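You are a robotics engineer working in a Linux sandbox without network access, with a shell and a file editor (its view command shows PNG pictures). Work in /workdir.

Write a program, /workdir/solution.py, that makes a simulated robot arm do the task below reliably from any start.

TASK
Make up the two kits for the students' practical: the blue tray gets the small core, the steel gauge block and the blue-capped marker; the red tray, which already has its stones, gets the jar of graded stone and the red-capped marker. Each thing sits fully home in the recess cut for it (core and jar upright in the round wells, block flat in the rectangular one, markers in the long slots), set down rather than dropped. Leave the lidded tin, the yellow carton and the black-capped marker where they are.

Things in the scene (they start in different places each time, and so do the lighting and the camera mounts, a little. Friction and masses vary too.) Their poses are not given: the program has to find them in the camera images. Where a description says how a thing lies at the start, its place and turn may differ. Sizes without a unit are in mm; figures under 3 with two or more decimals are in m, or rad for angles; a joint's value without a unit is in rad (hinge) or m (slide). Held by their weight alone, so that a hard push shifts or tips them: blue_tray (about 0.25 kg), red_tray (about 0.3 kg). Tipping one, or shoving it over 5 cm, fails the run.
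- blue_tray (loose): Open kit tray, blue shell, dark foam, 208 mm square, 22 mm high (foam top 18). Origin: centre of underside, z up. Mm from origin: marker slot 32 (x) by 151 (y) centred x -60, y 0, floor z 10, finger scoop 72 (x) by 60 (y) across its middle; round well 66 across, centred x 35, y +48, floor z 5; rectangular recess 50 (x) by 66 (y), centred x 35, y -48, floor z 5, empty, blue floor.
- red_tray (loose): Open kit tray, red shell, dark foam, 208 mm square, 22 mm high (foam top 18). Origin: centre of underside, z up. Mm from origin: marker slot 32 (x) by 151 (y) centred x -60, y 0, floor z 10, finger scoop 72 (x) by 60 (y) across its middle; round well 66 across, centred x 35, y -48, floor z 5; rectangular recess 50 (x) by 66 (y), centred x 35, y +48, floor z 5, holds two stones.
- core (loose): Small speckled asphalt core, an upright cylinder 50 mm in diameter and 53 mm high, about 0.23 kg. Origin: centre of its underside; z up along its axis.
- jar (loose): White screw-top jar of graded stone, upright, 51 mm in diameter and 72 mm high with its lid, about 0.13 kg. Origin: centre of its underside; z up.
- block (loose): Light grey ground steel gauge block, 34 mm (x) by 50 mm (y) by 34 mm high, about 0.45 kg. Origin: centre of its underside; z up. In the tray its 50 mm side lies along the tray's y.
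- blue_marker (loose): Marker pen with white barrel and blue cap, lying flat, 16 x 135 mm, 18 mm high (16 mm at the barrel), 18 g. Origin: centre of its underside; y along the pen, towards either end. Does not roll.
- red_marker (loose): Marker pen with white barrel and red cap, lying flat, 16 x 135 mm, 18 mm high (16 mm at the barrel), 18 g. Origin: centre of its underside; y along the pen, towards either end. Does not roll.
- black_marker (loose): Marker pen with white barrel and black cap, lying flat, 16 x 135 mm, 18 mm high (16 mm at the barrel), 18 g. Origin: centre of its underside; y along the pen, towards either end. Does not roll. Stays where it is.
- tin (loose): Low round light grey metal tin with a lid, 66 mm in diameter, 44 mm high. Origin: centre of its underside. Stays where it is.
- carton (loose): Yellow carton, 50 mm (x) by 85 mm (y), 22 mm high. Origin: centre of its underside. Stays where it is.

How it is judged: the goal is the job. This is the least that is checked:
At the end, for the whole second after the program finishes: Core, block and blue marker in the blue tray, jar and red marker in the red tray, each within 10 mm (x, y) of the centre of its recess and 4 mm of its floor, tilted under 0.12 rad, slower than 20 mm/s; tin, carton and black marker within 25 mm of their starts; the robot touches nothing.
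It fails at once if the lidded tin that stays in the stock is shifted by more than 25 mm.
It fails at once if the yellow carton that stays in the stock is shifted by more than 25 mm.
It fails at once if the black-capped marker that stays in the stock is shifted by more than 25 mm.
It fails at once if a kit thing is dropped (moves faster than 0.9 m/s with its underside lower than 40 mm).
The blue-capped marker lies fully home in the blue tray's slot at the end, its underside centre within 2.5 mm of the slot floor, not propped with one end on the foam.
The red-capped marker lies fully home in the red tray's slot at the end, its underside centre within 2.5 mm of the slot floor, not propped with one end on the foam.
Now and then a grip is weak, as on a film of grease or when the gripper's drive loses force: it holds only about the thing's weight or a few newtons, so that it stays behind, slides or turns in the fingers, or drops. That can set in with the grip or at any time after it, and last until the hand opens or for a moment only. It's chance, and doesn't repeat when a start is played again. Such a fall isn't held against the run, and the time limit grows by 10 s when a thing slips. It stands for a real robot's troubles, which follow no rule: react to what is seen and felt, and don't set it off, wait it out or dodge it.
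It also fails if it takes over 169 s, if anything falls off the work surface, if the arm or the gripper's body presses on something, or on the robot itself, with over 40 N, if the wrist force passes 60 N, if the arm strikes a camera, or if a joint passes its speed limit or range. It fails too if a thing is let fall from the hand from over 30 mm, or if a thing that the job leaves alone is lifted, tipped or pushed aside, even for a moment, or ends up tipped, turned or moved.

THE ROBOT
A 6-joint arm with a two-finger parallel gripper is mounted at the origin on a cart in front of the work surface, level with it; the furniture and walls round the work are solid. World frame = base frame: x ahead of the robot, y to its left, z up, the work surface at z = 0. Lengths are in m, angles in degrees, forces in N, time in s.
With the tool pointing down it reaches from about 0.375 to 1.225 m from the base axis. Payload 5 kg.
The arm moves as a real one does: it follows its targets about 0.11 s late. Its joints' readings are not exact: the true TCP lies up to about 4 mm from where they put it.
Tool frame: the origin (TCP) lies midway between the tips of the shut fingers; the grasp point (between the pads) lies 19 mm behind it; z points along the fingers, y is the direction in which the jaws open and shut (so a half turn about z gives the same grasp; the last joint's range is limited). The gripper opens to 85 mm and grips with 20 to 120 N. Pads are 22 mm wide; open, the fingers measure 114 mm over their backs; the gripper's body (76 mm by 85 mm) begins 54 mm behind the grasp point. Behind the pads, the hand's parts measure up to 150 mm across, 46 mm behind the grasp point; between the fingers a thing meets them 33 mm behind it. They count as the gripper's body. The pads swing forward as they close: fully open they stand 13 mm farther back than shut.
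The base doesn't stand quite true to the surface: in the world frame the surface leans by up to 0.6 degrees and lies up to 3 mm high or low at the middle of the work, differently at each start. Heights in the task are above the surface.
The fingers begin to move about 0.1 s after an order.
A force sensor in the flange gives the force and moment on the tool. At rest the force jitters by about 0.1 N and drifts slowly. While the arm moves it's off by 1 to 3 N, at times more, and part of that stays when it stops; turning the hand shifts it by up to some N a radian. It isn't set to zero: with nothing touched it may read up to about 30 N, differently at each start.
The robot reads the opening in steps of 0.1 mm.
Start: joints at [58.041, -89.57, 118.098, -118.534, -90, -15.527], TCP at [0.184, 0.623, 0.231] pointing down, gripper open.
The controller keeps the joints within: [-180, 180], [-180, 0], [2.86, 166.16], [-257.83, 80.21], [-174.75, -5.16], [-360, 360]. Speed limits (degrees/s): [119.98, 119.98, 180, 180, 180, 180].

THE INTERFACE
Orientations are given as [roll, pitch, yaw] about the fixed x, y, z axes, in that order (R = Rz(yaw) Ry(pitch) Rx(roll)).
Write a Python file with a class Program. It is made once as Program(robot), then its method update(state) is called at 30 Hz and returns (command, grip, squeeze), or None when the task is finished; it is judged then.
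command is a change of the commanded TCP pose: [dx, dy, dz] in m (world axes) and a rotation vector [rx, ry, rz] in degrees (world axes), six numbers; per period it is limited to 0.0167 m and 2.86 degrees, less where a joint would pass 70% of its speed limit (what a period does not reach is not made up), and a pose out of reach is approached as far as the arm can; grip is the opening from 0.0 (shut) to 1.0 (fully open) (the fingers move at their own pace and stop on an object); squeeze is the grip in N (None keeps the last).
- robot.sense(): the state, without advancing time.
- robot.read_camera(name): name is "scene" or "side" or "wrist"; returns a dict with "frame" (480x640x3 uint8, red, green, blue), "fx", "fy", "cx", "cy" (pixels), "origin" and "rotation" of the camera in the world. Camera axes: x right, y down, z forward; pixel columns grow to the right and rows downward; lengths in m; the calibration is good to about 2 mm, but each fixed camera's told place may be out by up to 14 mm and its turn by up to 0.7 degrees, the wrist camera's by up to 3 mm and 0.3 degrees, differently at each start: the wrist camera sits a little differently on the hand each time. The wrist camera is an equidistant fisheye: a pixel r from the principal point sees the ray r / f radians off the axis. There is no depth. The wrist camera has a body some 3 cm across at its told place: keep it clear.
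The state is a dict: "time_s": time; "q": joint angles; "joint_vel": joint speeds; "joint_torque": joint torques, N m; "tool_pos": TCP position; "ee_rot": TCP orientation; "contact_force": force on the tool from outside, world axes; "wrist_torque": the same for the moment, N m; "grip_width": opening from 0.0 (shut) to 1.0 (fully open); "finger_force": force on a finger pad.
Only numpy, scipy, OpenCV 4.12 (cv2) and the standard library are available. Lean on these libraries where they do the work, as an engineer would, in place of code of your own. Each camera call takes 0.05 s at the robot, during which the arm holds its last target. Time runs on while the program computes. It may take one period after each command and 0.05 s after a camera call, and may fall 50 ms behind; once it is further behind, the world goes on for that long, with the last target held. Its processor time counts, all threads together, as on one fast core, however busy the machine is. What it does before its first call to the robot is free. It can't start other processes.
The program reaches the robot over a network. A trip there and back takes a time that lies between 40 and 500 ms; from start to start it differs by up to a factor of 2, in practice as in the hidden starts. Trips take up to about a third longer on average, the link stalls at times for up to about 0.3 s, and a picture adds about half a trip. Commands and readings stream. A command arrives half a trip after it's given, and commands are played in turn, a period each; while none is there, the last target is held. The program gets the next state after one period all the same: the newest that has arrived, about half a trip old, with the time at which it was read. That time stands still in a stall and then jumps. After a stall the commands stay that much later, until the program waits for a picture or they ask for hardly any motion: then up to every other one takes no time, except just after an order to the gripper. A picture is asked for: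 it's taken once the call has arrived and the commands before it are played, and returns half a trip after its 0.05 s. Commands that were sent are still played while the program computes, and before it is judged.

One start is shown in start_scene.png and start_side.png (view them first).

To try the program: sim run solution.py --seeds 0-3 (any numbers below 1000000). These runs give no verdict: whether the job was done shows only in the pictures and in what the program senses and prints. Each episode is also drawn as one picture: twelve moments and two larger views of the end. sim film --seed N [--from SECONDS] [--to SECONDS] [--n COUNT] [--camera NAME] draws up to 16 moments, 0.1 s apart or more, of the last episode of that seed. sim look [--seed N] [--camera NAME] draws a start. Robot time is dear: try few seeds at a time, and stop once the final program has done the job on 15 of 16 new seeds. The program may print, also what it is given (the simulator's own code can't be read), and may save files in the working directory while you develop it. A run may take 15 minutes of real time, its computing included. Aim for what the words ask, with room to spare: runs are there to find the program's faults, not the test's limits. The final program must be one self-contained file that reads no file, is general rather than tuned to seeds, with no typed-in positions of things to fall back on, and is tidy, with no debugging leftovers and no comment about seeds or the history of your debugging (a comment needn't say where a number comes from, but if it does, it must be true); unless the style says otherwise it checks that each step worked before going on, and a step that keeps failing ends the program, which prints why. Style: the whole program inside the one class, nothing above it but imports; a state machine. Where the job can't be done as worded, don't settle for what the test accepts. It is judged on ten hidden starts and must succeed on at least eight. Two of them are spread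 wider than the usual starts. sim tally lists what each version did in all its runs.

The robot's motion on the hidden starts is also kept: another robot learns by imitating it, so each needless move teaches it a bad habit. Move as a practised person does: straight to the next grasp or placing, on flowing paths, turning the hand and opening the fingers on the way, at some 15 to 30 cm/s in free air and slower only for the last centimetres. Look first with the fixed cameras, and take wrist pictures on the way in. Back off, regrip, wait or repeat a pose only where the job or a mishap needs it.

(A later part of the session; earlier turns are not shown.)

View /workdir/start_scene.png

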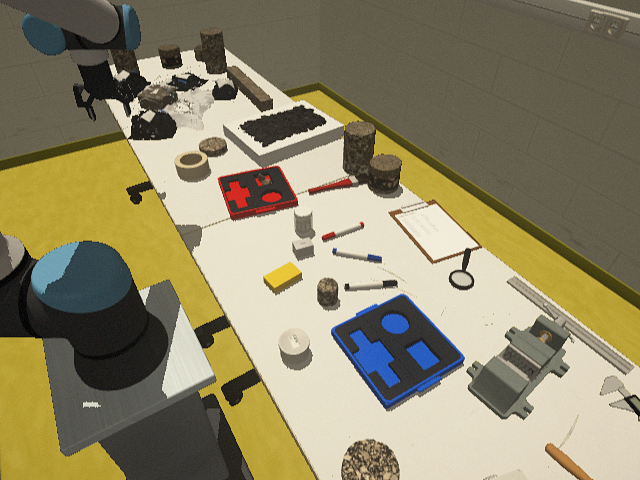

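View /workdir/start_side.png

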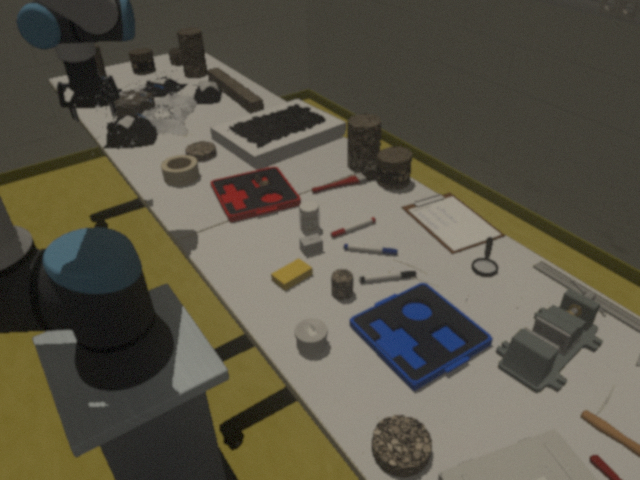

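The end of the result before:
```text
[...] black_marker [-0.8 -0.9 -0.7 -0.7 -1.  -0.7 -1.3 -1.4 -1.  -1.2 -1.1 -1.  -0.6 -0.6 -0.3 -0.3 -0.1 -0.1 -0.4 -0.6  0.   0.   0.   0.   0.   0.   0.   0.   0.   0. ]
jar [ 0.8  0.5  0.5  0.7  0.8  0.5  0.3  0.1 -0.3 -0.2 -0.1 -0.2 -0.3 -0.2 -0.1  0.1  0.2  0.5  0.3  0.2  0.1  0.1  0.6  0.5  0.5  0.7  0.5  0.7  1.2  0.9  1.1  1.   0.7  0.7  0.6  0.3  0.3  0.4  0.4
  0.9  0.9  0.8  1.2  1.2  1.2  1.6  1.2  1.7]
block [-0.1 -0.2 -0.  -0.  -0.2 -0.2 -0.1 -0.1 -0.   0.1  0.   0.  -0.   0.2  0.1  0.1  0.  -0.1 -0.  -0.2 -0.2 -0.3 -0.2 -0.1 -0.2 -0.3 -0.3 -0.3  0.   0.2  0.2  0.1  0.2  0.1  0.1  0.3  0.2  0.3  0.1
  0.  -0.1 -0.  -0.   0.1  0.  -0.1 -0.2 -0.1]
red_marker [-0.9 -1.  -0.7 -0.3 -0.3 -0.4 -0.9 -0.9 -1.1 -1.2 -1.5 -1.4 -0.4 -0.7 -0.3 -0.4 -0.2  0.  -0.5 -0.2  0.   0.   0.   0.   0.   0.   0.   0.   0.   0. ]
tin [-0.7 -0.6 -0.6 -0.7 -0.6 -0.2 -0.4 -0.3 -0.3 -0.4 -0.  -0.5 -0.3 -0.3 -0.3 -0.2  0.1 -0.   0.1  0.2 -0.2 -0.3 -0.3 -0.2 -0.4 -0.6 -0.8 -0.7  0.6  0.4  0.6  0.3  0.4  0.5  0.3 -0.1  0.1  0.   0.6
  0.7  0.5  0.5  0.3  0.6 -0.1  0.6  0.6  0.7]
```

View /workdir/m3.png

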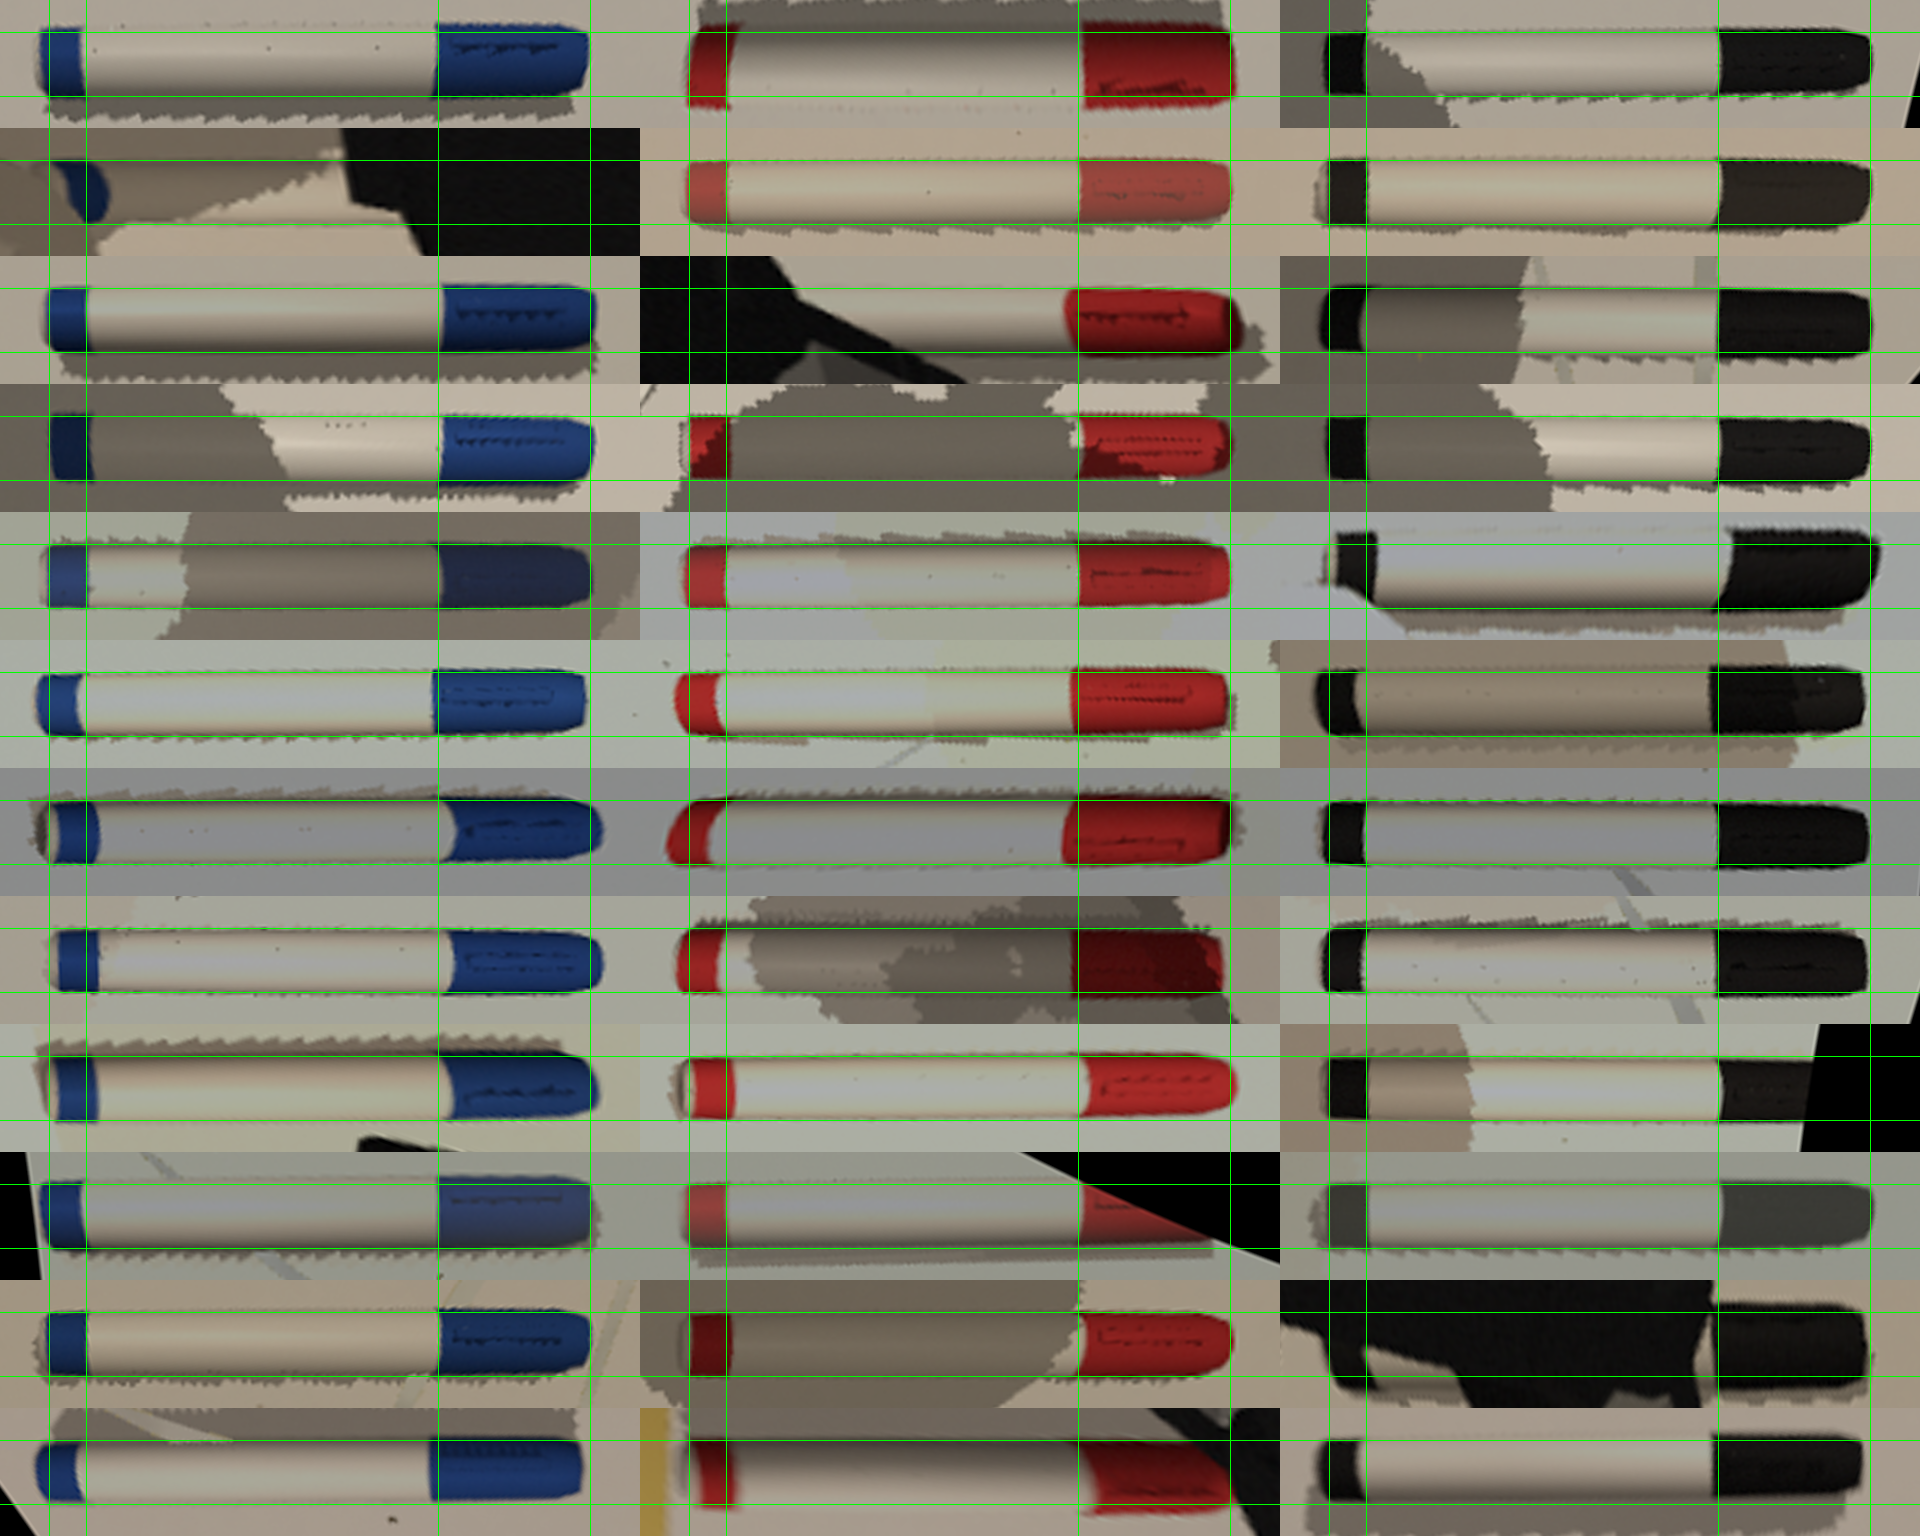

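```bash
cd /workdir; cat > solution.py <<'E'
import itertools
from types import SimpleNamespace

import cv2
import numpy as np
from scipy.spatial.transform import Rotation


class Program:
    """Makes up the two kits.

    Seeing: every thing has an outline model. The fixed cameras find them all; each wrist picture
    refines them in one Kalman filter, which also estimates the cameras' errors and the bench's lean.
    Acting: a state machine. Each state is a generator that yields one command per period and
    returns the name of the next state.
    """

    RATE = 30
    # thing: (tray, recess, fingertip height above its underside, squeeze), tallest first
    KIT = {"jar": ("red_tray", "well", .030, 50), "core": ("blue_tray", "well", .021, 60),
           "block": ("blue_tray", "rectangle", .019, 80), "blue_marker": ("blue_tray", "slot", .004, 30),
           "red_marker": ("red_tray", "slot", .004, 30)}
    BENCH = (.26, .85, -.55, .55)       # searched part of the bench: x range, y range
    FOAM = .018                         # height of a tray's foam
    PLAY = .008                         # room on each side of a thing in its recess
    STROKE = .085                       # the gripper's full opening
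    INNER_REACH = .39
    LOOK_HEIGHT = .115                  # TCP height for the wrist picture before a grasp
    SPEED, LIFT_SPEED, TOUCH_SPEED, TURN_SPEED = .28, .20, .012, np.radians(75)
    TRIES = 5                           # per thing

    # Layout of the filter's state: per camera (shift, turn, focal scale), the bench plane,
    # the arm's position error at the latest wrist picture, then (shift, turn) per thing.
    CAMERAS = {"scene": np.arange(0, 7), "side": np.arange(7, 14), "wrist": np.arange(14, 21)}
    PLANE = np.arange(21, 24)
    ARM = np.arange(24, 27)
    ON_BENCH = (.01, .01, .0002, .001, .001, .1)        # uncertainty of a newly found thing
    FALLEN = (.004, .004, .004, .06, .06, .1)
    SET_DOWN = (.004, .004, .0005, .003, .003, .05)

    def __init__(self, robot):
        cv2.setNumThreads(1)
        self.robot = robot
        self.things = self.make_things()
        fixed = np.r_[[.008] * 3, [.007] * 3, .004]
        wrist = np.r_[[.002] * 3, [.003] * 3, .003]
        sigma = np.r_[fixed, fixed, wrist, .003, .007, .007, [.001] * 3, np.ones(6 * len(self.things))]
        self.x, self.cov = np.zeros(len(sigma)), np.diag(sigma ** 2)
        self.state = self.position = self.rotation = self.mount = self.view = None
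        self.opening, self.squeeze, self.stale = self.STROKE, 40, 0
        self.thing = self.grasp = self.load = None
        self.states = {"survey": self.survey, "choose": self.choose, "reach": self.reach, "pick": self.pick,
                       "carry": self.carry, "place": self.place, "release": self.release, "lost": self.lost,
                       "find": self.find, "inspect": self.inspect}
        self.phase, self.action = "survey", self.survey()

    def update(self, state):
        self.stale = self.stale + 1 if self.state and state["time_s"] <= self.state["time_s"] else 0
        self.state = state
        while self.phase in self.states:
            try:
                return next(self.action)
            except StopIteration as end:
                self.phase = end.value
                if self.phase in self.states:
                    self.action = self.states[self.phase]()
        return None

    def report(self, text):
        print(f"{self.state['time_s']:6.1f} s  {text}")

    def give_up(self, why):
        self.report(f"stopping: {why}")
        return "failed"

    # ------------------------------------------------------------------ states

    def survey(self):
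        """Find the trays and the stock with the fixed cameras."""
        self.position = np.array(self.state["tool_pos"])
        self.rotation = self.matrix(self.state["ee_rot"])
        shot = self.robot.read_camera("wrist")
        self.mount = (self.rotation.T @ self.matrix(shot["rotation"]), (shot["origin"] - self.position) @ self.rotation)
        for _ in range(3):
            self.find_stock([self.look("scene"), self.look("side")])
            yield self.command()
            if self.things["blue_tray"].known and self.things["red_tray"].known:
                return "choose"
        return self.give_up("the two trays were not found")

    def choose(self):
        """Take the tallest thing left, unless it is unseen or hemmed in and another is not."""
        yield from ()
        left = [self.things[name] for name in self.KIT if not self.things[name].placed]
        if not left:
            return "inspect"
        best = None
        for thing in (t for t in left if t.known):
            grasp = self.plan_grasp(thing)
            if best is None or grasp.room > best[1].room:
                best = thing, grasp
            if grasp.room > .004:
                break
        self.thing, self.grasp = best or (left[0], None)
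        self.thing.tries += 1
        if self.thing.tries > self.TRIES:
            return self.give_up(f"the {self.thing.name} is still not home after {self.TRIES} tries")
        return "reach" if best else "find"

    def reach(self):
        """Travel to above the thing and take a wrist picture of it."""
        for _ in range(2):
            above = self.grasp.position - self.grasp.rotation[:, 2] * (self.LOOK_HEIGHT - self.grasp.height)
            yield from self.travel(above, self.grasp.rotation, self.grasp.opening)
            if not self.observe(self.thing).get(self.thing.name):
                self.report(f"the {self.thing.name} is not where it was expected")
                return "find"
            self.grasp = self.plan_grasp(self.thing)
            if self.angle(self.grasp.rotation, self.rotation) < .5:
                break
        return "pick"

    def pick(self):
        """Come down round the thing, close, and check the width of what is held."""
        thing, grasp = self.thing, self.grasp
        self.opening = grasp.opening
        pushed = yield from self.descend(grasp.position, grasp.rotation, 8)
        if pushed:
            early = self.state["tool_pos"][2] - grasp.position[2]
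            yield from self.shift(np.array(self.state["tool_pos"]) + (0, 0, .002))
            if early > .005:
                self.report(f"the fingers met something beside the {thing.name}")
                return "choose"
        self.opening, self.squeeze = 0., self.KIT[thing.name][3]
        yield from self.wait(lambda: self.state["finger_force"] > .6 * self.squeeze or self.width() < .005, 1.5)
        if abs(self.width() - grasp.width) > .005:
            self.report(f"the grip on the {thing.name} is {self.width() * 1e3:.0f} mm wide")
            yield from self.let_go(grasp.opening)
            return "choose"
        rotation, position = self.pose(thing)
        offset = (self.to_arm(position) - self.position) @ self.rotation
        offset[1] = -(self.rotation.T @ rotation @ thing.middle)[1]       # closing centres it between the pads
        self.load = SimpleNamespace(rotation=self.square_up(self.rotation.T @ rotation), offset=offset,
                                    width=self.width(), retries=0)
        thing.known = False
        return "carry"

    def carry(self):
        """Take the thing to just above its recess; look at the tray and at how the thing sits in the hand."""
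        position, rotation = self.plan_place()
        above = position + (0, 0, .042 - self.recess(self.thing)[1][2])
        if (yield from self.travel(above, rotation, stop=self.dropped)):
            return "lost"
        self.observe(self.things[self.KIT[self.thing.name][0]])
        if self.dropped():
            return "lost"
        self.check_load()
        return "place"

    def place(self):
        """Lower the thing into its recess until the floor is felt."""
        position, rotation = self.plan_place()
        pushed = yield from self.descend(position + (0, 0, .002), rotation, 6, .005)
        if self.dropped():
            return "lost"
        early = self.state["tool_pos"][2] - position[2]
        if pushed:
            yield from self.shift(np.array(self.state["tool_pos"]))
        if early > .004 and self.load.retries < 2:
            self.report(f"the {self.thing.name} touched down {early * 1e3:.0f} mm early")
            self.load.retries += 1
            return "carry"
        self.thing.doubtful = early > .004 or not pushed
        return "release"

    def release(self):
        thing = self.thing
        rotation = self.rotation @ self.load.rotation
        position = self.from_arm(self.position + self.rotation @ self.load.offset)
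        position[2] = self.recess(thing)[1][2]
        yield from self.let_go(self.load.width + (.010 if thing.shape == "pen" else .016))
        self.load = None
        self.set_pose(thing, rotation, position, self.SET_DOWN)
        thing.placed, thing.checked = True, False
        self.report(f"the {thing.name} is set down")
        if thing.doubtful:
            yield from self.check_by_wrist(thing)
        return "choose"

    def lost(self):
        """The fingers closed on nothing: note where that was and go looking."""
        self.report(f"the {self.thing.name} slipped out of the fingers")
        self.load = None
        yield from ()
        return "find"

    def find(self):
        yield from ()
        return self.give_up("not found")

    def inspect(self):
        """Rise clear of the work and make sure that every thing has been seen lying home."""
        yield from self.shift(np.r_[self.position[:2], self.LOOK_HEIGHT])
        self.observe(self.thing)
        if not all(self.things[name].checked for name in self.KIT):
            view = self.look("scene")
            for thing in (self.things[name] for name in self.KIT):
                if thing.placed and not thing.checked and self.track(view, thing):
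                    thing.checked = self.is_home(thing)
        for thing in (self.things[name] for name in self.KIT):
            if thing.placed and not thing.checked:
                yield from self.check_by_wrist(thing)
            if not thing.placed:
                return "choose"
        self.report("both kits are made up")
        return "done"

    def check_by_wrist(self, thing):
        above = np.r_[self.to_arm(self.recess(thing)[1])[:2], self.LOOK_HEIGHT]
        yield from self.travel(above, self.rotation)
        thing.known = bool(self.observe(thing).get(thing.name))
        thing.placed = thing.checked
        if not thing.placed:
            self.report(f"the {thing.name} is not home")

    # ---------------------------------------------------------------- planning

    def recess(self, thing):
        """Rotation and floor centre of the thing's recess."""
        name, recess = self.KIT[thing.name][:2]
        rotation, position = self.pose(self.things[name])
        return rotation, position + rotation @ self.things[name].recesses[recess]

    def is_home(self, thing):
        """Whether the thing, as last seen, lies level within its recess."""
        rotation, position = self.pose(thing)
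        axes, floor = self.recess(thing)
        if rotation[2, 2] < np.cos(.1) or position[2] - floor[2] > .005:
            return False
        if thing.shape == "can":
            return np.linalg.norm((position - floor)[:2]) < self.PLAY + .001
        extent = np.abs((self.body(thing) - floor) @ axes)[:, :2].max(0)
        return bool(np.all(extent < thing.size[:2] / 2 + self.PLAY + .0015))

    def plan_grasp(self, thing):
        """The grasp that needs least turning among those with room for the fingers."""
        rotation, position = self.pose(thing)
        middle = position + rotation @ thing.middle
        heading = np.arctan2(rotation[1, 1], rotation[0, 1])
        height = self.KIT[thing.name][2]
        if thing.shape == "can":
            options = [(self.yaw() + turn, thing.size[0], 0) for turn in np.radians(np.arange(-90, 90, 10))]
        elif thing.shape == "box":
            options = [(heading + k * np.pi / 2, thing.size[k % 2], 0) for k in range(4)]
        else:
            options = [(heading + k * np.pi, thing.size[0], along) for k in (0, 1) for along in (0, -.01, .01)]
        width_of = {}
        for (yaw, width, along), margin in itertools.product(options, (.011, .007, .004)):
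            width_of.setdefault((width, margin), []).append((yaw, along))
        best = None
        for (width, margin), choices in width_of.items():
            yaws, alongs = np.array(choices).T
            rotations = np.array([self.pointing_down(yaw) for yaw in yaws])
            spots = np.r_[middle[:2], position[2] + height - self.pad_setback(width)] + alongs[:, None] * rotation[:, 1]
            points = self.hand_points(width + 2 * margin) @ rotations.transpose(0, 2, 1) + spots[:, None]
            room = np.minimum(self.room(points, thing), margin)
            turn = self.wrap(yaws - self.yaw())
            winding = np.abs(np.radians(self.state["q"][5]) - turn) > np.radians(200)
            cost = np.abs(turn) + 4 * winding + 10 * np.abs(alongs) + 25 * (1 - room / .011) ** 2 - 2 * room / .011
            i = cost.argmin()
            if best is None or cost[i] < best.cost:
                best = SimpleNamespace(cost=cost[i], room=room[i], width=width, opening=width + 2 * margin,
                                       height=spots[i, 2], position=self.to_arm(spots[i]), rotation=rotations[i])
        return best

    def plan_place(self):
        """The TCP pose that puts the held thing on the floor of its recess."""
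        thing, load = self.thing, self.load
        axes, floor = self.recess(thing)
        if thing.shape == "can":
            now = self.rotation @ load.rotation
            yaws = np.arctan2(now[1, 0], now[0, 0]) + np.radians(np.arange(-180, 180, 15))
        else:
            yaws = np.arctan2(axes[1, 0], axes[0, 0]) + np.array([0, np.pi])
        rotations = np.array([self.rodrigues((0, 0, yaw)) @ load.rotation.T for yaw in yaws])
        spots = floor - rotations @ load.offset
        points = self.hand_points(load.width + .016) @ rotations.transpose(0, 2, 1) + spots[:, None]
        room = np.minimum(self.room(points, self.things[self.KIT[thing.name][0]]), .01)
        i = np.argmin([self.angle(r, self.rotation) for r in rotations] - 300 * room)
        return self.to_arm(spots[i]), rotations[i]

    def room(self, points, ignored):
        """For each set of points, the least distance to the known things but one."""
        room = np.full(len(points), .1)
        for other in self.things.values():
            if other.known and other is not ignored:
                above = points[..., 2] - self.body(other)[:, 2].max()
                room = np.minimum(room, np.maximum(self.clearance(points, other), 3 * above).min(1))
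        return room

    def safe_heights(self, spots, rotations, opening):
        """For each pose along a path, the lowest TCP height at which hand and load pass over everything."""
        points = self.hand_points(opening)
        if self.load:
            points = np.vstack([points, self.thing.skin @ self.load.rotation.T + self.load.offset])
        points = points @ rotations.transpose(0, 2, 1)
        ground = np.zeros(points.shape[:2])
        for other in self.things.values():
            if other.known:
                near = self.clearance(points + spots[:, None], other) < .02
                ground = np.maximum(ground, near * self.body(other)[:, 2].max())
        return (ground - points[..., 2]).max(1) + self.bench_z(spots) + .016

    @staticmethod
    def square_up(rotation):
        """A held thing's rotation in the tool frame, with its axis nearest the jaws' direction along it."""
        k = np.abs(rotation[1]).argmax()
        if abs(rotation[1, k]) < .97:
            return rotation
        return Rotation.align_vectors([0, np.sign(rotation[1, k]), 0], rotation[:, k])[0].as_matrix() @ rotation

    # ------------------------------------------------------------------ moving

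    def command(self, position=None, rotation=None):
        """The command that moves the target pose to the one given."""
        position = self.position if position is None else position
        rotation = self.rotation if rotation is None else rotation
        step = np.r_[position - self.position, Rotation.from_matrix(rotation @ self.rotation.T).as_rotvec(degrees=True)]
        self.position, self.rotation = position, rotation
        return step, min(self.opening / self.STROKE, 1.), self.squeeze

    def profile(self, cruise, start=.35, end=.4):
        """Progress from 0 to 1, period by period, of a move lasting `cruise` s at top speed, with smooth ramps."""
        scale = min(1., max(np.sqrt(2 * cruise / (start + end)), .15))
        start, end = start * scale, end * scale
        count = int(np.ceil(max(cruise + (start + end) / 2, start + end) * self.RATE))
        time = (np.arange(count) + .5) / self.RATE
        speed = np.sin(np.pi / 2 * np.minimum(np.minimum(time / start, time[::-1] / end), 1)) ** 2
        return np.cumsum(speed) / speed.sum()

    @staticmethod
    def delayed(progress, delay, count):
        return np.r_[np.zeros(delay), progress, np.ones(count)][:count]

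    def turning(self, rotation, progress):
        turn = Rotation.from_matrix(rotation @ self.rotation.T).as_rotvec()
        return Rotation.from_rotvec(progress[:, None] * turn).as_matrix() @ self.rotation

    def travel(self, goal, rotation, opening=None, stop=None):
        """Rise, cross and sink in one blended move that clears everything known. True if `stop` ended it."""
        start = self.position
        distance = np.linalg.norm((goal - start)[:2])
        across = self.profile(max(distance / self.SPEED, self.angle(rotation, self.rotation) / self.TURN_SPEED))
        spots = start + across[:, None] * (goal - start)
        radius = np.linalg.norm(spots[:, :2], axis=1, keepdims=True)
        spots[:, :2] *= np.maximum(1, min(self.INNER_REACH, radius[0, 0], radius[-1, 0]) / radius)
        rotations = self.turning(rotation, across)
        need = self.safe_heights(spots, rotations, max(self.width(), opening or 0))
        if self.load:
            need = np.maximum(need, min(goal[2], start[2] + .04))
        leaving = across * max(distance, .1) < .001
        arriving = (1 - across) * max(distance, .1) < .001
        need[leaving | arriving] = -1
        top = max(start[2], goal[2], need.max() + .001)
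        rise = self.profile((top - start[2]) / self.LIFT_SPEED, .25, .3)
        sink = self.profile((top - goal[2]) / self.LIFT_SPEED, .3, .35)
        if top == start[2] and len(across) > len(sink):
            sink = across
        count = len(rise) + len(across) + len(sink)
        rising = start[2] + (top - start[2]) * self.delayed(rise, 0, count)
        wait = next(k for k in range(len(rise) + 1) if np.all(rising[k:k + len(across)] >= need))
        for k in range(max(wait + len(across) - len(sink), 0), wait + len(across) + 1):
            heights = rising - (top - goal[2]) * self.delayed(sink, k, count)
            if np.all(heights[wait:wait + len(across)] >= need):
                break
        for i in range(max(len(rise), k + len(sink), wait + len(across))):
            j = min(i - wait, len(across) - 1)
            if j >= 2 and opening:
                self.opening = opening
            step = self.command(np.r_[(spots[j] if j >= 0 else start)[:2], heights[i]], rotations[j] if j >= 0 else None)
            yield step
            if stop and stop():
                yield from self.brake(step[0])
                return True
        return False

    def brake(self, step):
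        for share in (.85, .65, .45, .25, .1):
            turn = self.rodrigues(np.radians(step[3:]) * share)
            yield self.command(self.position + share * step[:3], turn @ self.rotation)

    def shift(self, goal):
        start = self.position
        for progress in self.profile(np.linalg.norm(goal - start) / self.LIFT_SPEED):
            yield self.command(start + progress * (goal - start))

    def descend(self, goal, rotation, limit, further=0.):
        """Line up and sink to the goal, then feel `further` down. True if pushed back by over `limit` N."""
        start = self.position
        aside = np.linalg.norm((goal - start)[:2])
        line_up = self.profile(max(aside / .1, self.angle(rotation, self.rotation) / self.TURN_SPEED), .2, .2)
        down = self.profile(abs(start[2] - goal[2]) / self.LIFT_SPEED, .3, .75)
        heights = start[2] + (goal[2] - start[2]) * down
        if further:
            creep = self.TOUCH_SPEED / self.RATE
            heights = heights[:np.flatnonzero(-np.diff(np.r_[start[2] + 1, heights]) >= creep)[-1] + 1]
            heights = np.r_[heights, np.arange(heights[-1] - creep, goal[2] - further, -creep)]
        free = np.count_nonzero(heights > start[2] - (.016 if self.load else .035))
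        heights = np.r_[np.full(max(len(line_up) - free - 2, 0), start[2]), heights]
        line_up = self.delayed(line_up, 0, len(heights))
        rotations = self.turning(rotation, line_up)
        forces = [self.state["contact_force"][2]]

        def pushed():
            forces.append(self.state["contact_force"][2])
            return forces[-1] - np.median(forces[-20:]) > limit

        for height, progress, turned in zip(heights, line_up, rotations):
            while self.stale > 1 and height < goal[2] + .01:        # no feeling while the link stalls
                yield self.command()
            yield self.command(np.r_[(start + progress * (goal - start))[:2], height], turned)
            if pushed():
                return True
            if self.load and self.dropped():
                return False
        return (yield from self.wait(pushed, .3 if further else .07))

    def wait(self, done, seconds):
        """Hold still until `done` or for so many seconds' worth of fresh readings; True if done."""
        left = round(seconds * self.RATE)
        while left > 0:
            yield self.command()
            if done():
                return True
            left -= not self.stale
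        return False

    def let_go(self, opening):
        self.opening = opening
        yield from self.wait(lambda: self.width() > opening - .006 and self.state["finger_force"] < 1, 1.5)

    def width(self):
        return self.state["grip_width"] * self.STROKE

    def dropped(self):
        return self.width() < .6 * self.load.width

    def yaw(self):
        return np.arctan2(-self.rotation[0, 1], self.rotation[1, 1]) + np.pi

    # ------------------------------------------------------------------ models

    def make_things(self):
        """Each thing has convex parts (vertex clouds) whose outlines show in a picture."""
        turn = np.linspace(0, 2 * np.pi, 32, endpoint=False)

        def rings(*sections):
            return np.vstack([np.c_[r * np.cos(turn), r * np.sin(turn), np.full(32, z)] for r, z in sections])

        def box(x, y, *heights):
            return np.array(list(itertools.product((-x / 2, x / 2), (-y / 2, y / 2), heights)))

        def thing(shape, colour, size, *parts):
            middle = np.array([0, 0, size[2] / 2])
            return SimpleNamespace(
                shape=shape, colour=colour, size=np.array(size), parts=parts, middle=middle, anchor=middle,
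                skin=parts[0][::4] if shape == "can" else parts[0], base=np.eye(4),
                white=np.zeros((0, 3)) if colour else np.vstack([rings((.013, size[2]))[::8], middle]),
                known=False, placed=False, checked=False, doubtful=False, tries=0)

        def tray(colour, side):
            t = thing("tray", colour, (.208, .208, .022), box(.208, .208, 0, .022))
            t.recesses = {"slot": np.array([-.060, 0, .010]), "well": np.array([.035, side * .048, .005]),
                          "rectangle": np.array([.035, -side * .048, .005])}
            t.anchor, t.rims = t.recesses["well"], self.recess_rims(t.recesses)
            return t

        def pen(colour):
            t = thing("pen", colour, (.016, .135, .016), box(.016, .135, 0, .016))
            t.anchor = np.array([0, .048, .008])
            t.skin = np.vstack([box(.016, length, 0) for length in (.135, .08, .03)])
            t.white = np.array([(0, y, .010) for y in (-.047, -.025, 0, .012, .020)])
            return t

        things = {
            "blue_tray": tray("blue", 1),
            "red_tray": tray("red", -1),
            "carton": thing("box", "yellow", (.050, .085, .022), box(.050, .085, 0, .022)),
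            "core": thing("can", "dark", (.050, .050, .053), rings((.0245, 0), (.0245, .053))),
            "jar": thing("can", None, (.051, .051, .072),
                         rings((.0245, 0), (.0255, .004), (.0255, .052), (.0242, .072)), rings((.024, .072))),
            "blue_marker": pen("blue"),
            "red_marker": pen("red"),
            "tin": thing("can", None, (.066, .066, .044), rings((.032, 0), (.033, .043)), rings((.0328, .044))),
            "block": thing("box", None, (.034, .050, .034), box(.034, .050, 0, .034), box(.034, .050, .034)),
            "black_marker": pen("dark"),
        }
        for i, (name, t) in enumerate(things.items()):
            t.name, t.index = name, self.ARM[-1] + 1 + 6 * i + np.arange(6)
        return things

    @staticmethod
    def recess_rims(recesses):
        """Points on the floor edges of a tray's recesses, with their outward normals."""
        points, normals = [], []

        def add(recess, offsets, outward):
            points.append(recesses[recess] + np.c_[offsets, np.zeros(len(offsets))])
            normals.append(np.broadcast_to(outward, (len(offsets), 2)))

        turn = np.linspace(0, 2 * np.pi, 16, endpoint=False)
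        circle = np.c_[np.cos(turn), np.sin(turn)]
        add("well", .033 * circle, circle)
        for s in (-1, 1):
            add("rectangle", [(s * .025, y) for y in (-.02, 0, .02)], (s, 0))
            add("rectangle", [(x, s * .033) for x in (-.012, 0, .012)], (0, s))
            add("slot", [(s * .016, y) for y in (-.063, -.045, .045, .063)], (s, 0))
            add("slot", [(s * .036, y) for y in (-.018, 0, .018)], (s, 0))
            add("slot", [(x, s * .0755) for x in (-.006, .006)], (0, s))
            add("slot", [(x, s * .030) for x in (-.026, .026)], (0, s))
        return np.vstack(points), np.vstack(normals)

    def outline(self, thing, eye):
        """Edge points seen from `eye`, and the edges' directions there (thing's frame)."""
        if thing.shape == "pen":
            return self.pen_outline(eye)
        ahead = thing.middle - eye
        ahead /= np.linalg.norm(ahead)
        right = np.array([1, 1e-6, 0]) - ahead[0] * ahead
        right /= np.linalg.norm(right)
        axes = np.array([right, np.cross(ahead, right), ahead])
        points, tangents = [], []
        for part, count in zip(thing.parts, (28, 20)):
            rays = (part - eye) @ axes.T
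            flat = rays[:, :2] / rays[:, 2:]
            loop = cv2.convexHull(flat.astype(np.float32), returnPoints=False)[:, 0]
            loop = np.append(loop, loop[0])
            lengths = np.linalg.norm(np.diff(flat[loop], axis=0), axis=1)
            run = np.cumsum(lengths)
            at = (np.arange(count) + .5) / count * run[-1]
            side = np.searchsorted(run, at)
            edge = np.diff(part[loop], axis=0)[side]
            points.append(part[loop[side + 1]] - edge * ((run[side] - at) / lengths[side])[:, None])
            tangents.append(edge / np.linalg.norm(edge, axis=1, keepdims=True))
        if thing.shape == "tray":
            rim, outward = thing.rims
            rim = rim.copy()
            rim[((eye - rim)[:, :2] * outward).sum(1) > 0, 2] = self.FOAM   # a near wall hides the floor's edge
            points.append(rim)
            tangents.append(np.c_[outward[:, 1], -outward[:, 0], np.zeros(len(rim))])
        return np.vstack(points), np.vstack(tangents)

    # A marker's edges in mm: (across, along, towards the eye, direction across, direction along).
    # First the coloured cap and end plug, then the white barrel.
    PEN_EDGES = np.array(
        [(s * 8.2, y, 0, 0, -s) for s in (-1, 1) for y in (35, 45, 55, -62.5)]
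        + [(x, y, 7, s, 0) for x in (-3, 0, 3) for y, s in ((29.5, -1), (-57.5, 1))]
        + [(x, -67.5, 7, -1, 0) for x in (-2, 2)] + [(x, 67, 5, 1, 0) for x in (-2, 2)]
        + [(s * 8, y, 0, 0, s) for s in (-1, 1) for y in (-48, -31, -14, 3, 20)])
    PEN_TIP, PEN_BARREL = slice(16, 18), slice(18, None)

    def pen_outline(self, eye):
        x, z = np.array([eye[0], eye[2] - .008]) / np.hypot(eye[0], eye[2] - .008)
        axes = np.array([(z, 0, -x), (0, 1, 0), (x, 0, z)])
        points = self.PEN_EDGES[:, :3] / 1e3
        if eye[1] > .067:
            points[self.PEN_TIP, 2] *= -1
        return points @ axes + (0, 0, .008), self.PEN_EDGES[:, 3:] @ axes[:2]

    @staticmethod
    def pad_setback(opening):
        """How far the fingertips stand behind the TCP at an opening."""
        return .0567 - np.sqrt(.0567 ** 2 - (opening / 2 - .0055) ** 2)

    def hand_parts(self, opening):
        """Convex vertex clouds that enclose the hand (tool frame)."""
        def layer(x, inner, outer, z):
            return np.array(list(itertools.product((-x, x), (inner, (inner + outer) / 2, outer), [z])))

        half, tip = opening / 2, -self.pad_setback(opening)
        pad = np.vstack([layer(.011, half, half + .0145, tip - up) for up in (0, .030)])
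        links = np.vstack([layer(.018, half, half + .022, tip - .040), layer(.020, half / 2, half / 3 + .061, -.065),
                           layer(.020, 0, .075, -.110)])
        palm = np.vstack([layer(.014, -.043, .043, -.073), layer(.038, -.043, .043, -.102),
                          layer(.038, -.043, .043, -.125)])
        return [pad, links, pad * (1, -1, 1), links * (1, -1, 1), palm]

    def hand_points(self, opening):
        points = np.vstack(self.hand_parts(opening))
        return points[points[:, 2] > -.08]

    # ---------------------------------------------------------------- geometry

    @staticmethod
    def matrix(angles):
        return Rotation.from_euler("xyz", angles, degrees=True).as_matrix()

    @staticmethod
    def rodrigues(vector):
        return cv2.Rodrigues(np.asarray(vector, float))[0]

    @staticmethod
    def angle(a, b):
        return np.arccos(np.clip(((a * b).sum() - 1) / 2, -1, 1))

    @staticmethod
    def wrap(angle):
        return (angle + np.pi) % (2 * np.pi) - np.pi

    @staticmethod
    def pointing_down(yaw):
        return np.array([(np.cos(yaw), np.sin(yaw), 0), (np.sin(yaw), -np.cos(yaw), 0), (0, 0, -1)])

    def bench_z(self, points):
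        height, slope_x, slope_y = self.x[self.PLANE]
        return height + slope_x * (points[..., 0] - .55) + slope_y * points[..., 1]

    def to_arm(self, point):
        """From bench coordinates (height above the bench) to those of the arm's readings."""
        return point + (0, 0, self.bench_z(point)) - self.x[self.ARM]

    def from_arm(self, point):
        return point - (0, 0, self.bench_z(point)) + self.x[self.ARM]

    def pose(self, thing, x=None):
        """Rotation and position of a thing in bench coordinates."""
        change = (self.x if x is None else x)[thing.index]
        return self.rodrigues(change[3:]) @ thing.base[:3, :3], thing.base[:3, 3] + change[:3]

    def body(self, thing):
        rotation, position = self.pose(thing)
        return thing.parts[0] @ rotation.T + position

    def set_pose(self, thing, rotation, position, sigma):
        """Forget what the filter knew of a thing and start again from the given pose."""
        thing.base[:3, :3], thing.base[:3, 3], thing.known = rotation, position, True
        self.restart(thing.index, sigma)

    def restart(self, index, sigma):
        self.x[index] = self.cov[index] = self.cov[:, index] = 0
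        self.cov[index, index] = np.square(sigma)

    def clearance(self, points, other):
        """Horizontal distance from points to a thing's footprint (negative inside)."""
        rotation, position = self.pose(other)
        if other.shape == "can" and rotation[2, 2] > .9:
            return np.hypot(points[..., 0] - position[0], points[..., 1] - position[1]) - other.size[0] / 2
        centre, sides, angle = cv2.minAreaRect(self.body(other)[:, :2].astype(np.float32) * 1e3)
        local = (points[..., :2] - np.array(centre) / 1e3) @ self.rodrigues((0, 0, np.radians(angle)))[:2, :2]
        u, v = np.abs(local[..., 0]) - sides[0] / 2e3, np.abs(local[..., 1]) - sides[1] / 2e3
        return np.hypot(np.maximum(u, 0), np.maximum(v, 0)) + np.minimum(np.maximum(u, v), 0)

    def project(self, view, points, x=None, shifts=None):
        """Pixels (column + i row) of points in bench coordinates; one row per shift if shifts are given."""
        x = self.x if x is None else x
        error = x[self.CAMERAS[view.name]]
        origin = view.origin + view.rotation @ error[:3] + (x[self.ARM] if view.name == "wrist" else 0)
        rotation, focal = view.rotation @ self.rodrigues(error[3:6]), float(view.focal * (1 + error[6]))
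        height, slope_x, slope_y = x[self.PLANE]
        to_camera = np.array([[1, 0, slope_x], [0, 1, slope_y], [0, 0, 1]]) @ rotation
        rays = points @ to_camera + ((0, 0, height - .55 * slope_x) - origin) @ rotation
        u, v, depth = rays[..., 0], rays[..., 1], rays[..., 2]
        if shifts is not None:
            u, v, depth = map(np.add.outer, (shifts @ to_camera).T.astype(np.float32), rays.T.astype(np.float32))
        if view.name == "wrist":
            off_axis = np.sqrt(u * u + v * v) + 1e-9
            scale = np.arctan2(off_axis, depth) / off_axis * focal
        else:
            scale = focal / depth
        pixels = np.empty(u.shape, np.result_type(u, 1j))
        pixels.real, pixels.imag = u * scale + view.centre.real, v * scale + view.centre.imag
        return pixels

    # ---------------------------------------------------------------- pictures

    def look(self, name):
        """Take a picture; a view holds the camera's pose and white-balanced colour and edge maps."""
        shot = self.robot.read_camera(name)
        self.state = self.robot.sense()
        view = SimpleNamespace(name=name, focal=shot["fx"], centre=complex(shot["cx"], shot["cy"]),
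                               origin=np.array(shot["origin"]), rotation=self.matrix(shot["rotation"]),
                               blind=np.zeros(shot["frame"].shape[:2], np.uint8))
        wrist = name == "wrist"
        coarse = shot["frame"][::8, ::8].reshape(-1, 3).astype(np.float32)
        white = np.median(coarse[coarse.min(1) >= np.percentile(coarse.min(1), 85 if wrist else 75)], axis=0)
        image = cv2.GaussianBlur(shot["frame"].astype(np.float32), (5, 5), .7)
        r, g, b = (plane / level for plane, level in zip(cv2.split(image), white))

        def ramp(value, low, high):
            return np.clip((value - low) / (high - low), 0, 1)

        grey = np.log(r + g + b + .15)
        darkest = cv2.morphologyEx(np.maximum(np.maximum(r, g), b), cv2.MORPH_OPEN, np.ones((5, 5) if wrist else (3, 3)))
        maps = {"red": ramp((r - np.maximum(g, b)) / (r + .08), .1, .45), "blue": ramp((b - r) / (b + .08), .1, .45),
                "yellow": ramp((np.minimum(r, g) - b) / (g + .08), .1, .45), "dark": -np.log(darkest + .05) / .7}
        view.ink = maps["red"] + maps["blue"] + maps["yellow"] + ramp(maps["dark"], 1.4 if wrist else 1.2, 2)
        view.contrast = {"red": 3 * (r - g), "blue": 3 * (b - r), "yellow": 2 * (g - b), "dark": -grey, None: grey}
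        gx, gy = cv2.Sobel(grey, -1, 1, 0, scale=1 / 8), cv2.Sobel(grey, -1, 0, 1, scale=1 / 8)
        xx, xy, yy = (cv2.GaussianBlur(m, (7, 7), 1.5 if wrist else .6) for m in (gx * gx, gx * gy, gy * gy))
        power = xx + yy + (.004 if wrist else .015) ** 2
        view.grain = ((xx - yy) / power, 2 * xy / power)        # edge direction as a doubled angle
        view.maps = {**maps, None: (xx + yy) / power}
        if wrist:
            self.restart(self.ARM, [.0007] * 3)
            view.tool_rotation = view.rotation @ self.mount[0].T
            view.tool_position = self.from_arm(view.origin - view.tool_rotation @ self.mount[1])
            for part in self.hand_parts(self.width()):
                self.cover(view.blind, view, part @ view.tool_rotation.T + view.tool_position, 5)
            view.hand = view.blind.copy()
            if self.load:
                held = self.thing.parts[0] @ self.load.rotation.T + self.load.offset
                self.cover(view.blind, view, held @ view.tool_rotation.T + view.tool_position, 12)
        return view

    def observe(self, subject):
        """Take a wrist picture and track everything in it, plainest first. Returns the scores by name."""
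        view = self.view = self.look("wrist")
        if np.linalg.norm(self.state["tool_pos"] - self.position) > .004:
            self.position = np.array(self.state["tool_pos"])        # the arm could not follow all the way
        others = [t for t in self.things.values() if t.known and t is not subject and t.name != "black_marker"]
        scores = {}
        for thing in sorted(others, key=lambda t: t.colour in (None, "dark")) + [subject]:
            scores[thing.name] = self.track(view, thing) if thing.known else None
            if thing.placed and scores[thing.name]:
                thing.checked = self.is_home(thing)
        return scores

    def check_load(self):
        pass

    @staticmethod
    def sample(image, pixels, border=0):
        where = np.ascontiguousarray(pixels, np.complex64).view(np.float32).reshape(-1, pixels.shape[-1], 2)
        mode = cv2.INTER_NEAREST if image.dtype == np.uint8 else cv2.INTER_LINEAR
        return cv2.remap(image, where, None, mode, borderValue=border).reshape(pixels.shape)

    def cover(self, mask, view, points, margin):
        pixels = self.project(view, points)
        hull = cv2.convexHull(np.c_[pixels.real, pixels.imag].round().astype(np.int32))
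        cv2.fillConvexPoly(mask, hull, 1)
        cv2.polylines(mask, [hull], True, 1, 2 * margin + 1)

    def hidden(self, view, thing):
        """Mask of the pixels where the hand or a taller thing may cover `thing`."""
        mask = view.blind.copy()
        top = self.body(thing)[:, 2].max() if thing.known else thing.size[2]
        for other in self.things.values():
            if other.known and other is not thing and self.body(other)[:, 2].max() > top + .002:
                self.cover(mask, view, self.body(other), 2 if view.name == "wrist" else 1)
        return mask

    def match(self, view, thing, rotation, positions, mask):
        """How well the thing's outline fits the picture at each position (up to 1), and the share in view."""
        eye = (view.origin - positions.mean(0)) @ rotation
        points, tangents = self.outline(thing, eye)
        count = len(points)
        pixels = self.project(view, np.vstack([points, points + .001 * tangents, thing.white]) @ rotation.T,
                              shifts=positions)
        edge, white = pixels[:, :count], pixels[:, 2 * count:]
        normals = (pixels[:, count:2 * count] - edge) * -1j
        normals *= 1 / (np.abs(normals) + 1e-9)
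        fit = None
        if thing.colour:
            reach = float(.003 * view.focal / np.linalg.norm(eye) + .5) * normals
            image = view.maps[thing.colour]
            fit = np.clip(self.sample(image, edge - reach) - self.sample(image, edge + reach), -1, 1)
        if thing.shape == "pen" or not thing.colour:
            doubled = normals * normals
            grain = self.sample(view.grain[0], edge) * doubled.real + self.sample(view.grain[1], edge) * doubled.imag
            if thing.colour:
                fit[:, self.PEN_BARREL] = np.maximum(grain, fit)[:, self.PEN_BARREL]
            else:
                fit = grain
        seen = self.sample(mask, edge, 1) == 0
        share = seen.mean(1)
        score = (fit * seen).mean(1) / np.maximum(share, .85)
        if len(thing.white):
            score -= (self.sample(view.ink, white) * (self.sample(mask, white, 1) == 0)).mean(1)
        return score, share

    def polish(self, views, masks, thing, rotation, position, radius, swing, step):
        """Best (score, rotation, position) on a small grid of shifts and turns about a guess."""
        line = np.linspace(-radius, radius, 2 * int(np.ceil(radius / step)) + 1)
        positions = position + np.stack(np.meshgrid(line, line, 0), -1).reshape(-1, 3)
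        round_thing = thing.shape == "can" and rotation[2, 2] > .9
        turns = 0 if round_thing else int(round(swing * thing.size.max() / 2 / step))
        best = (-1., rotation, position)
        for turn in np.linspace(-swing, swing, 2 * turns + 1) if turns else [0]:
            turned = self.rodrigues((0, 0, turn)) @ rotation
            score = np.mean([self.match(v, thing, turned, positions, m)[0] for v, m in zip(views, masks)], axis=0)
            if score.max() > best[0]:
                best = (score.max(), turned, positions[score.argmax()])
        return best

    def search(self, views, thing, area):
        """The best place for a thing standing on an area of the bench, as (score, rotation, position)."""
        view = views[0]
        masks = [self.hidden(v, thing) for v in views]
        others = [o for o in self.things.values() if o.known and o is not thing]
        step = .008 if thing.shape == "tray" else .004
        spots = np.stack(np.meshgrid(np.arange(*area[:2], step), np.arange(*area[2:], step), thing.anchor[2]), -1)[:, :, 0]
        pixels = self.project(view, spots)
        if thing.colour:
            likely = self.sample(view.maps[thing.colour], pixels) > .9
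        else:
            likely = self.sample(cv2.dilate(view.maps[None], np.ones((7, 7))), pixels) > .6
            likely &= self.sample(view.ink, pixels) < .5
        if thing.shape == "tray":
            likely = cv2.erode(likely.astype(np.uint8), np.ones((3, 3))) > 0
        spots = spots[likely & (self.sample(masks[0], pixels, 1) == 0)]
        for other in others:
            spots = spots[self.clearance(spots, other) > min(thing.size[0] / 2 - .008, .02)]
        best = (-1., None, None)
        if not len(spots):
            return best
        span = {"can": 1e-3, "box": np.pi}.get(thing.shape, 2 * np.pi)
        pitch = {"box": np.pi / 10, "pen": np.pi / 30}.get(thing.shape, np.pi / 24)
        rotations = [self.rodrigues((0, 0, yaw)) for yaw in np.arange(0, span, pitch)]
        scores = np.array([self.match(view, thing, r, spots - r @ thing.anchor, masks[0])[0] for r in rotations])
        for _ in range(1 if thing.shape == "tray" else 4):
            i, j = np.unravel_index(scores.argmax(), scores.shape)
            if scores[i, j] < best[0] - .2:
                break
            found = self.polish(views, masks, thing, rotations[i], spots[j] - rotations[i] @ thing.anchor,
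                                step, pitch * .7, step / 2.5)
            skin = thing.skin @ found[1].T + found[2]
            if found[0] > best[0] and all(self.clearance(skin, other).min() > -.008 for other in others):
                best = found
            scores[:, np.linalg.norm(spots - spots[j], axis=1) < .02] = -1
        return best

    def find_stock(self, views):
        """Look for the trays, and between them for the stock, in the fixed cameras' pictures."""
        trays = [self.things["blue_tray"], self.things["red_tray"]]
        for thing in (t for t in self.things.values() if not t.known):
            if thing.shape == "tray":
                score, rotation, position = self.search(views[:1], thing, self.BENCH)
            elif all(tray.known for tray in trays):
                between = sorted(self.pose(tray)[1][1] for tray in trays)
                score, rotation, position = self.search(views, thing, (*self.BENCH[:2], *between))
            else:
                return
            if score > .4:
                self.set_pose(thing, rotation, position, self.ON_BENCH)
                for view in views:
                    self.track(view, thing)

    def edge_offsets(self, view, thing, pixels, normals, reach):
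        """Distance along each normal to the nearest clear edge, and how clear it is (0 to 1)."""
        offsets = np.arange(-reach - 1.5, reach + 1.6, .5)
        profile = self.sample(view.contrast[thing.colour], pixels[:, None] + normals[:, None] * offsets)
        slope = (profile[:, :-4] - profile[:, 4:]) / 2
        slope = np.maximum(slope, 0) if thing.colour else np.abs(slope)
        offsets = offsets[2:-2]
        clear = slope / (slope + (.1 if thing.colour else .01))
        peak = (slope[:, 1:-1] >= slope[:, :-2]) & (slope[:, 1:-1] > slope[:, 2:])
        merit = peak * clear[:, 1:-1] * np.exp(-.5 * (offsets[1:-1] / reach) ** 2)
        row, k = np.arange(len(pixels)), merit.argmax(1) + 1
        left, middle, right = slope[row, k - 1], slope[row, k], slope[row, k + 1]
        fraction = np.clip(.5 * (left - right) / np.minimum(left - 2 * middle + right, -1e-9), -.5, .5)
        return offsets[k] + .5 * fraction, clear[row, k] * (merit.max(1) > .2)

    def track(self, view, thing):
        """Find a known thing near its expected place and update the filter with its edges.

        Returns the score of the fit, 0 if the thing is not there, or None if it is out of view.
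        """
        rotation, position = self.pose(thing)
        mask = self.hidden(view, thing)
        points, tangents = self.outline(thing, (view.origin - position) @ rotation)

        def predict(x, local=points):
            r, p = self.pose(thing, x)
            return self.project(view, local @ r.T + p, x)

        pixels = predict(self.x)
        share = np.mean(self.sample(mask, pixels, 1) == 0)
        if share < (.25 if thing.shape == "tray" else .6):
            return None
        normals = -1j * (predict(self.x, points + .001 * tangents) - pixels)
        normals /= np.abs(normals) + 1e-12
        index = np.r_[thing.index, self.CAMERAS[view.name], self.PLANE, self.ARM]
        nudges = np.eye(len(self.x))[index] * 1e-5
        jacobian = np.stack([((predict(self.x + d) - pixels) / normals).real for d in nudges], 1) / 1e-5
        prior = self.cov[np.ix_(index, index)]
        spread = np.sqrt(((jacobian @ prior) * jacobian).sum(1).max())
        radius = np.clip(3 * spread * np.linalg.norm(view.origin - position) / view.focal, .003, .04)
        if radius > .012 and share < .5:
            return None
        swing = min(3 * np.sqrt(prior[5, 5]), .3)
        while radius:
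            step = max(radius / (5 if thing.colour else 10), .001)
            score, rotation, position = self.polish([view], [mask], thing, rotation, position, radius, swing, step)
            radius, swing = (step, min(swing, 2 * step / thing.size.max())) if step > .002 else (0, 0)
        score /= min(share / .85, 1)
        if score < .4:
            return 0.
        guess = self.project(view, points @ rotation.T + position)
        for reach in (4, 2.5):
            offset, clear = self.edge_offsets(view, thing, guess, normals, reach)
            clear *= self.sample(mask, guess, 1) == 0
            residual = ((guess - pixels) / normals).real + offset
            for _ in range(3):
                weight = clear / (1 + (offset / (.5 * reach)) ** 2) ** 2 / (1.3 if thing.colour else 1.8) ** 2
                info = jacobian.T @ (weight[:, None] * jacobian)
                gain = np.linalg.inv(np.eye(len(index)) + info @ prior)
                pull = gain @ jacobian.T @ (weight * residual)
                offset = residual - jacobian @ prior @ pull
            x = self.x + self.cov[:, index] @ pull
            guess = predict(x)
        self.x = x
        self.cov = self.cov - self.cov[:, index] @ gain @ info @ self.cov[index]
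        self.cov = (self.cov + self.cov.T) / 2
        return score
E
cat > dbg_tail.py <<'E'

import pickle, time, copy
Base = Program
class Rec:
    def __init__(s, r, o): s.r=r; s.o=o
    def sense(s): return s.r.sense()
    def read_camera(s, n):
        c=s.r.read_camera(n); o=s.o
        s.o.shots.append(dict(name=n,shot=c,state=s.r.sense(),phase=o.phase,before=o.snap())); return c
class Program(Base):
    def __init__(s, robot):
        s.shots=[]; s.log=[]
        Base.__init__(s, Rec(robot, s))
    def snap(s):
        return copy.deepcopy({k:getattr(s,k) for k in ('x','cov','things','load','thing','mount','position','rotation','grasp')})
    def observe(s, subject):
        t=time.process_time(); p0=s.pose(subject)[1]
        r=Base.observe(s, subject)
        s.report('  see %s d=%s %.2fs '%(subject.name,np.round((s.pose(subject)[1]-p0)*1e3,1),time.process_time()-t)+' '.join('%s:%.2f'%(k[:6],v) for k,v in r.items() if v is not None))
        s.shots[-1]['after']=s.snap()
        return r
    def update(s, state):
        t=time.process_time()
        r=Base.update(s, state)
        s.log.append(dict(state,phase=s.phase,cmd=s.position.copy(),opening=s.opening,name=s.thing and s.thing.name,cpu=time.process_time()-t))
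        if r is None or state['time_s']>165 and not hasattr(s,'saved'):
            s.saved=1
            for n in s.KIT:
                t=s.things[n]; R,p=s.pose(t); A,f=s.recess(t)
                print('   ',n,np.round((p-f)@A*1e3,1),t.checked)
            print('   wrist',np.round(s.x[14:21]*1e3,1),'plane',np.round(s.x[21:24]*1e3,1))
            k=int(abs(s.shots[1]['shot']['origin'][0])*1e6); print('KEY',k)
            pickle.dump((s.shots,s.log),open(f'/workdir/data/k{k}.pk','wb'))
        return r
E
cat > go.sh <<'E'
#!/bin/bash
cd /workdir; cat solution.py ${2:-dbg_tail.py} > dbg.py
sim run dbg.py --seeds $1 > o.txt 2>&1
python3 - <<'P'
import re,os
t=open('/workdir/o.txt').read()
for b in re.split(r'(?m)^(?=seed \d+: )',t):
    m=re.search(r'KEY (\d+)',b)
    if m: os.rename(f'/workdir/data/k{m[1]}.pk','/workdir/data/r%s.pk'%re.match(r'seed (\d+)',b)[1])
P
cat o.txt
E
chmod +x go.sh; time ./go.sh 0
```

```text
seed 0: ran (35.12 s, 0.7 s of it while the program computed)
  peaks (forces smoothed over 0.04 s; joint_speed as a share of its limit): {'wrist_N': 41.05, 'joint_speed': 0.5}
  printed:
       3.6 s    see jar d=[ 1.  -7.1  0. ] 0.08s blue_m:0.86 red_ma:1.00 jar:0.68
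       7.6 s    see red_tray d=[-0.3 -0.6  0. ] 0.05s red_tr:0.97
       8.9 s  the jar is set down
      10.7 s    see core d=[-0.3 -0.6  0. ] 0.08s carton:0.89 blue_m:1.11 tin:0.93 block:0.86 core:0.87
      14.5 s    see blue_tray d=[-0.3 -2.   0. ] 0.06s blue_t:0.91
      15.9 s  the core is set down
      18.1 s    see block d=[ 0.5 -1.3 -0. ] 0.05s red_tr:0.88 carton:0.91 block:0.81
      21.5 s    see blue_tray d=[-0.2 -1.1  0. ] 0.05s core:0.51 blue_t:1.03
      22.8 s  the block is set down
      24.5 s    see blue_marker d=[-0.2 -0.1 -0. ] 0.04s red_tr:0.79 red_ma:0.92 blue_m:0.96
      28.2 s    see blue_tray d=[-0.1  0.1  0. ] 0.05s core:0.00 blue_t:0.97
      29.6 s  the blue_marker is set down
      31.5 s    see red_marker d=[-0.1  0.1 -0. ] 0.03s red_ma:0.96
      33.7 s  the red_marker slipped out of the fingers
      33.7 s  stopping: not found
        jar [-0.2  2.3 -0. ] False
        core [-0.4  1.6  0. ] True
        block [ 0.  -0.4  0. ] False
        blue_marker [ 0. -0. -0.] False
        red_marker [281.  407.9 -10. ] False
       wrist [-0.8 -1.   1.4  1.6 -1.2  7.2  0.6] plane [ 2.5 -1.4  6.6]
    KEY 80882
seed 0 drawn, picture: /workdir/pics/film_18_0.png
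1 run

real	1m12.029s
user	0m0.093s
sys	0m0.021s
```

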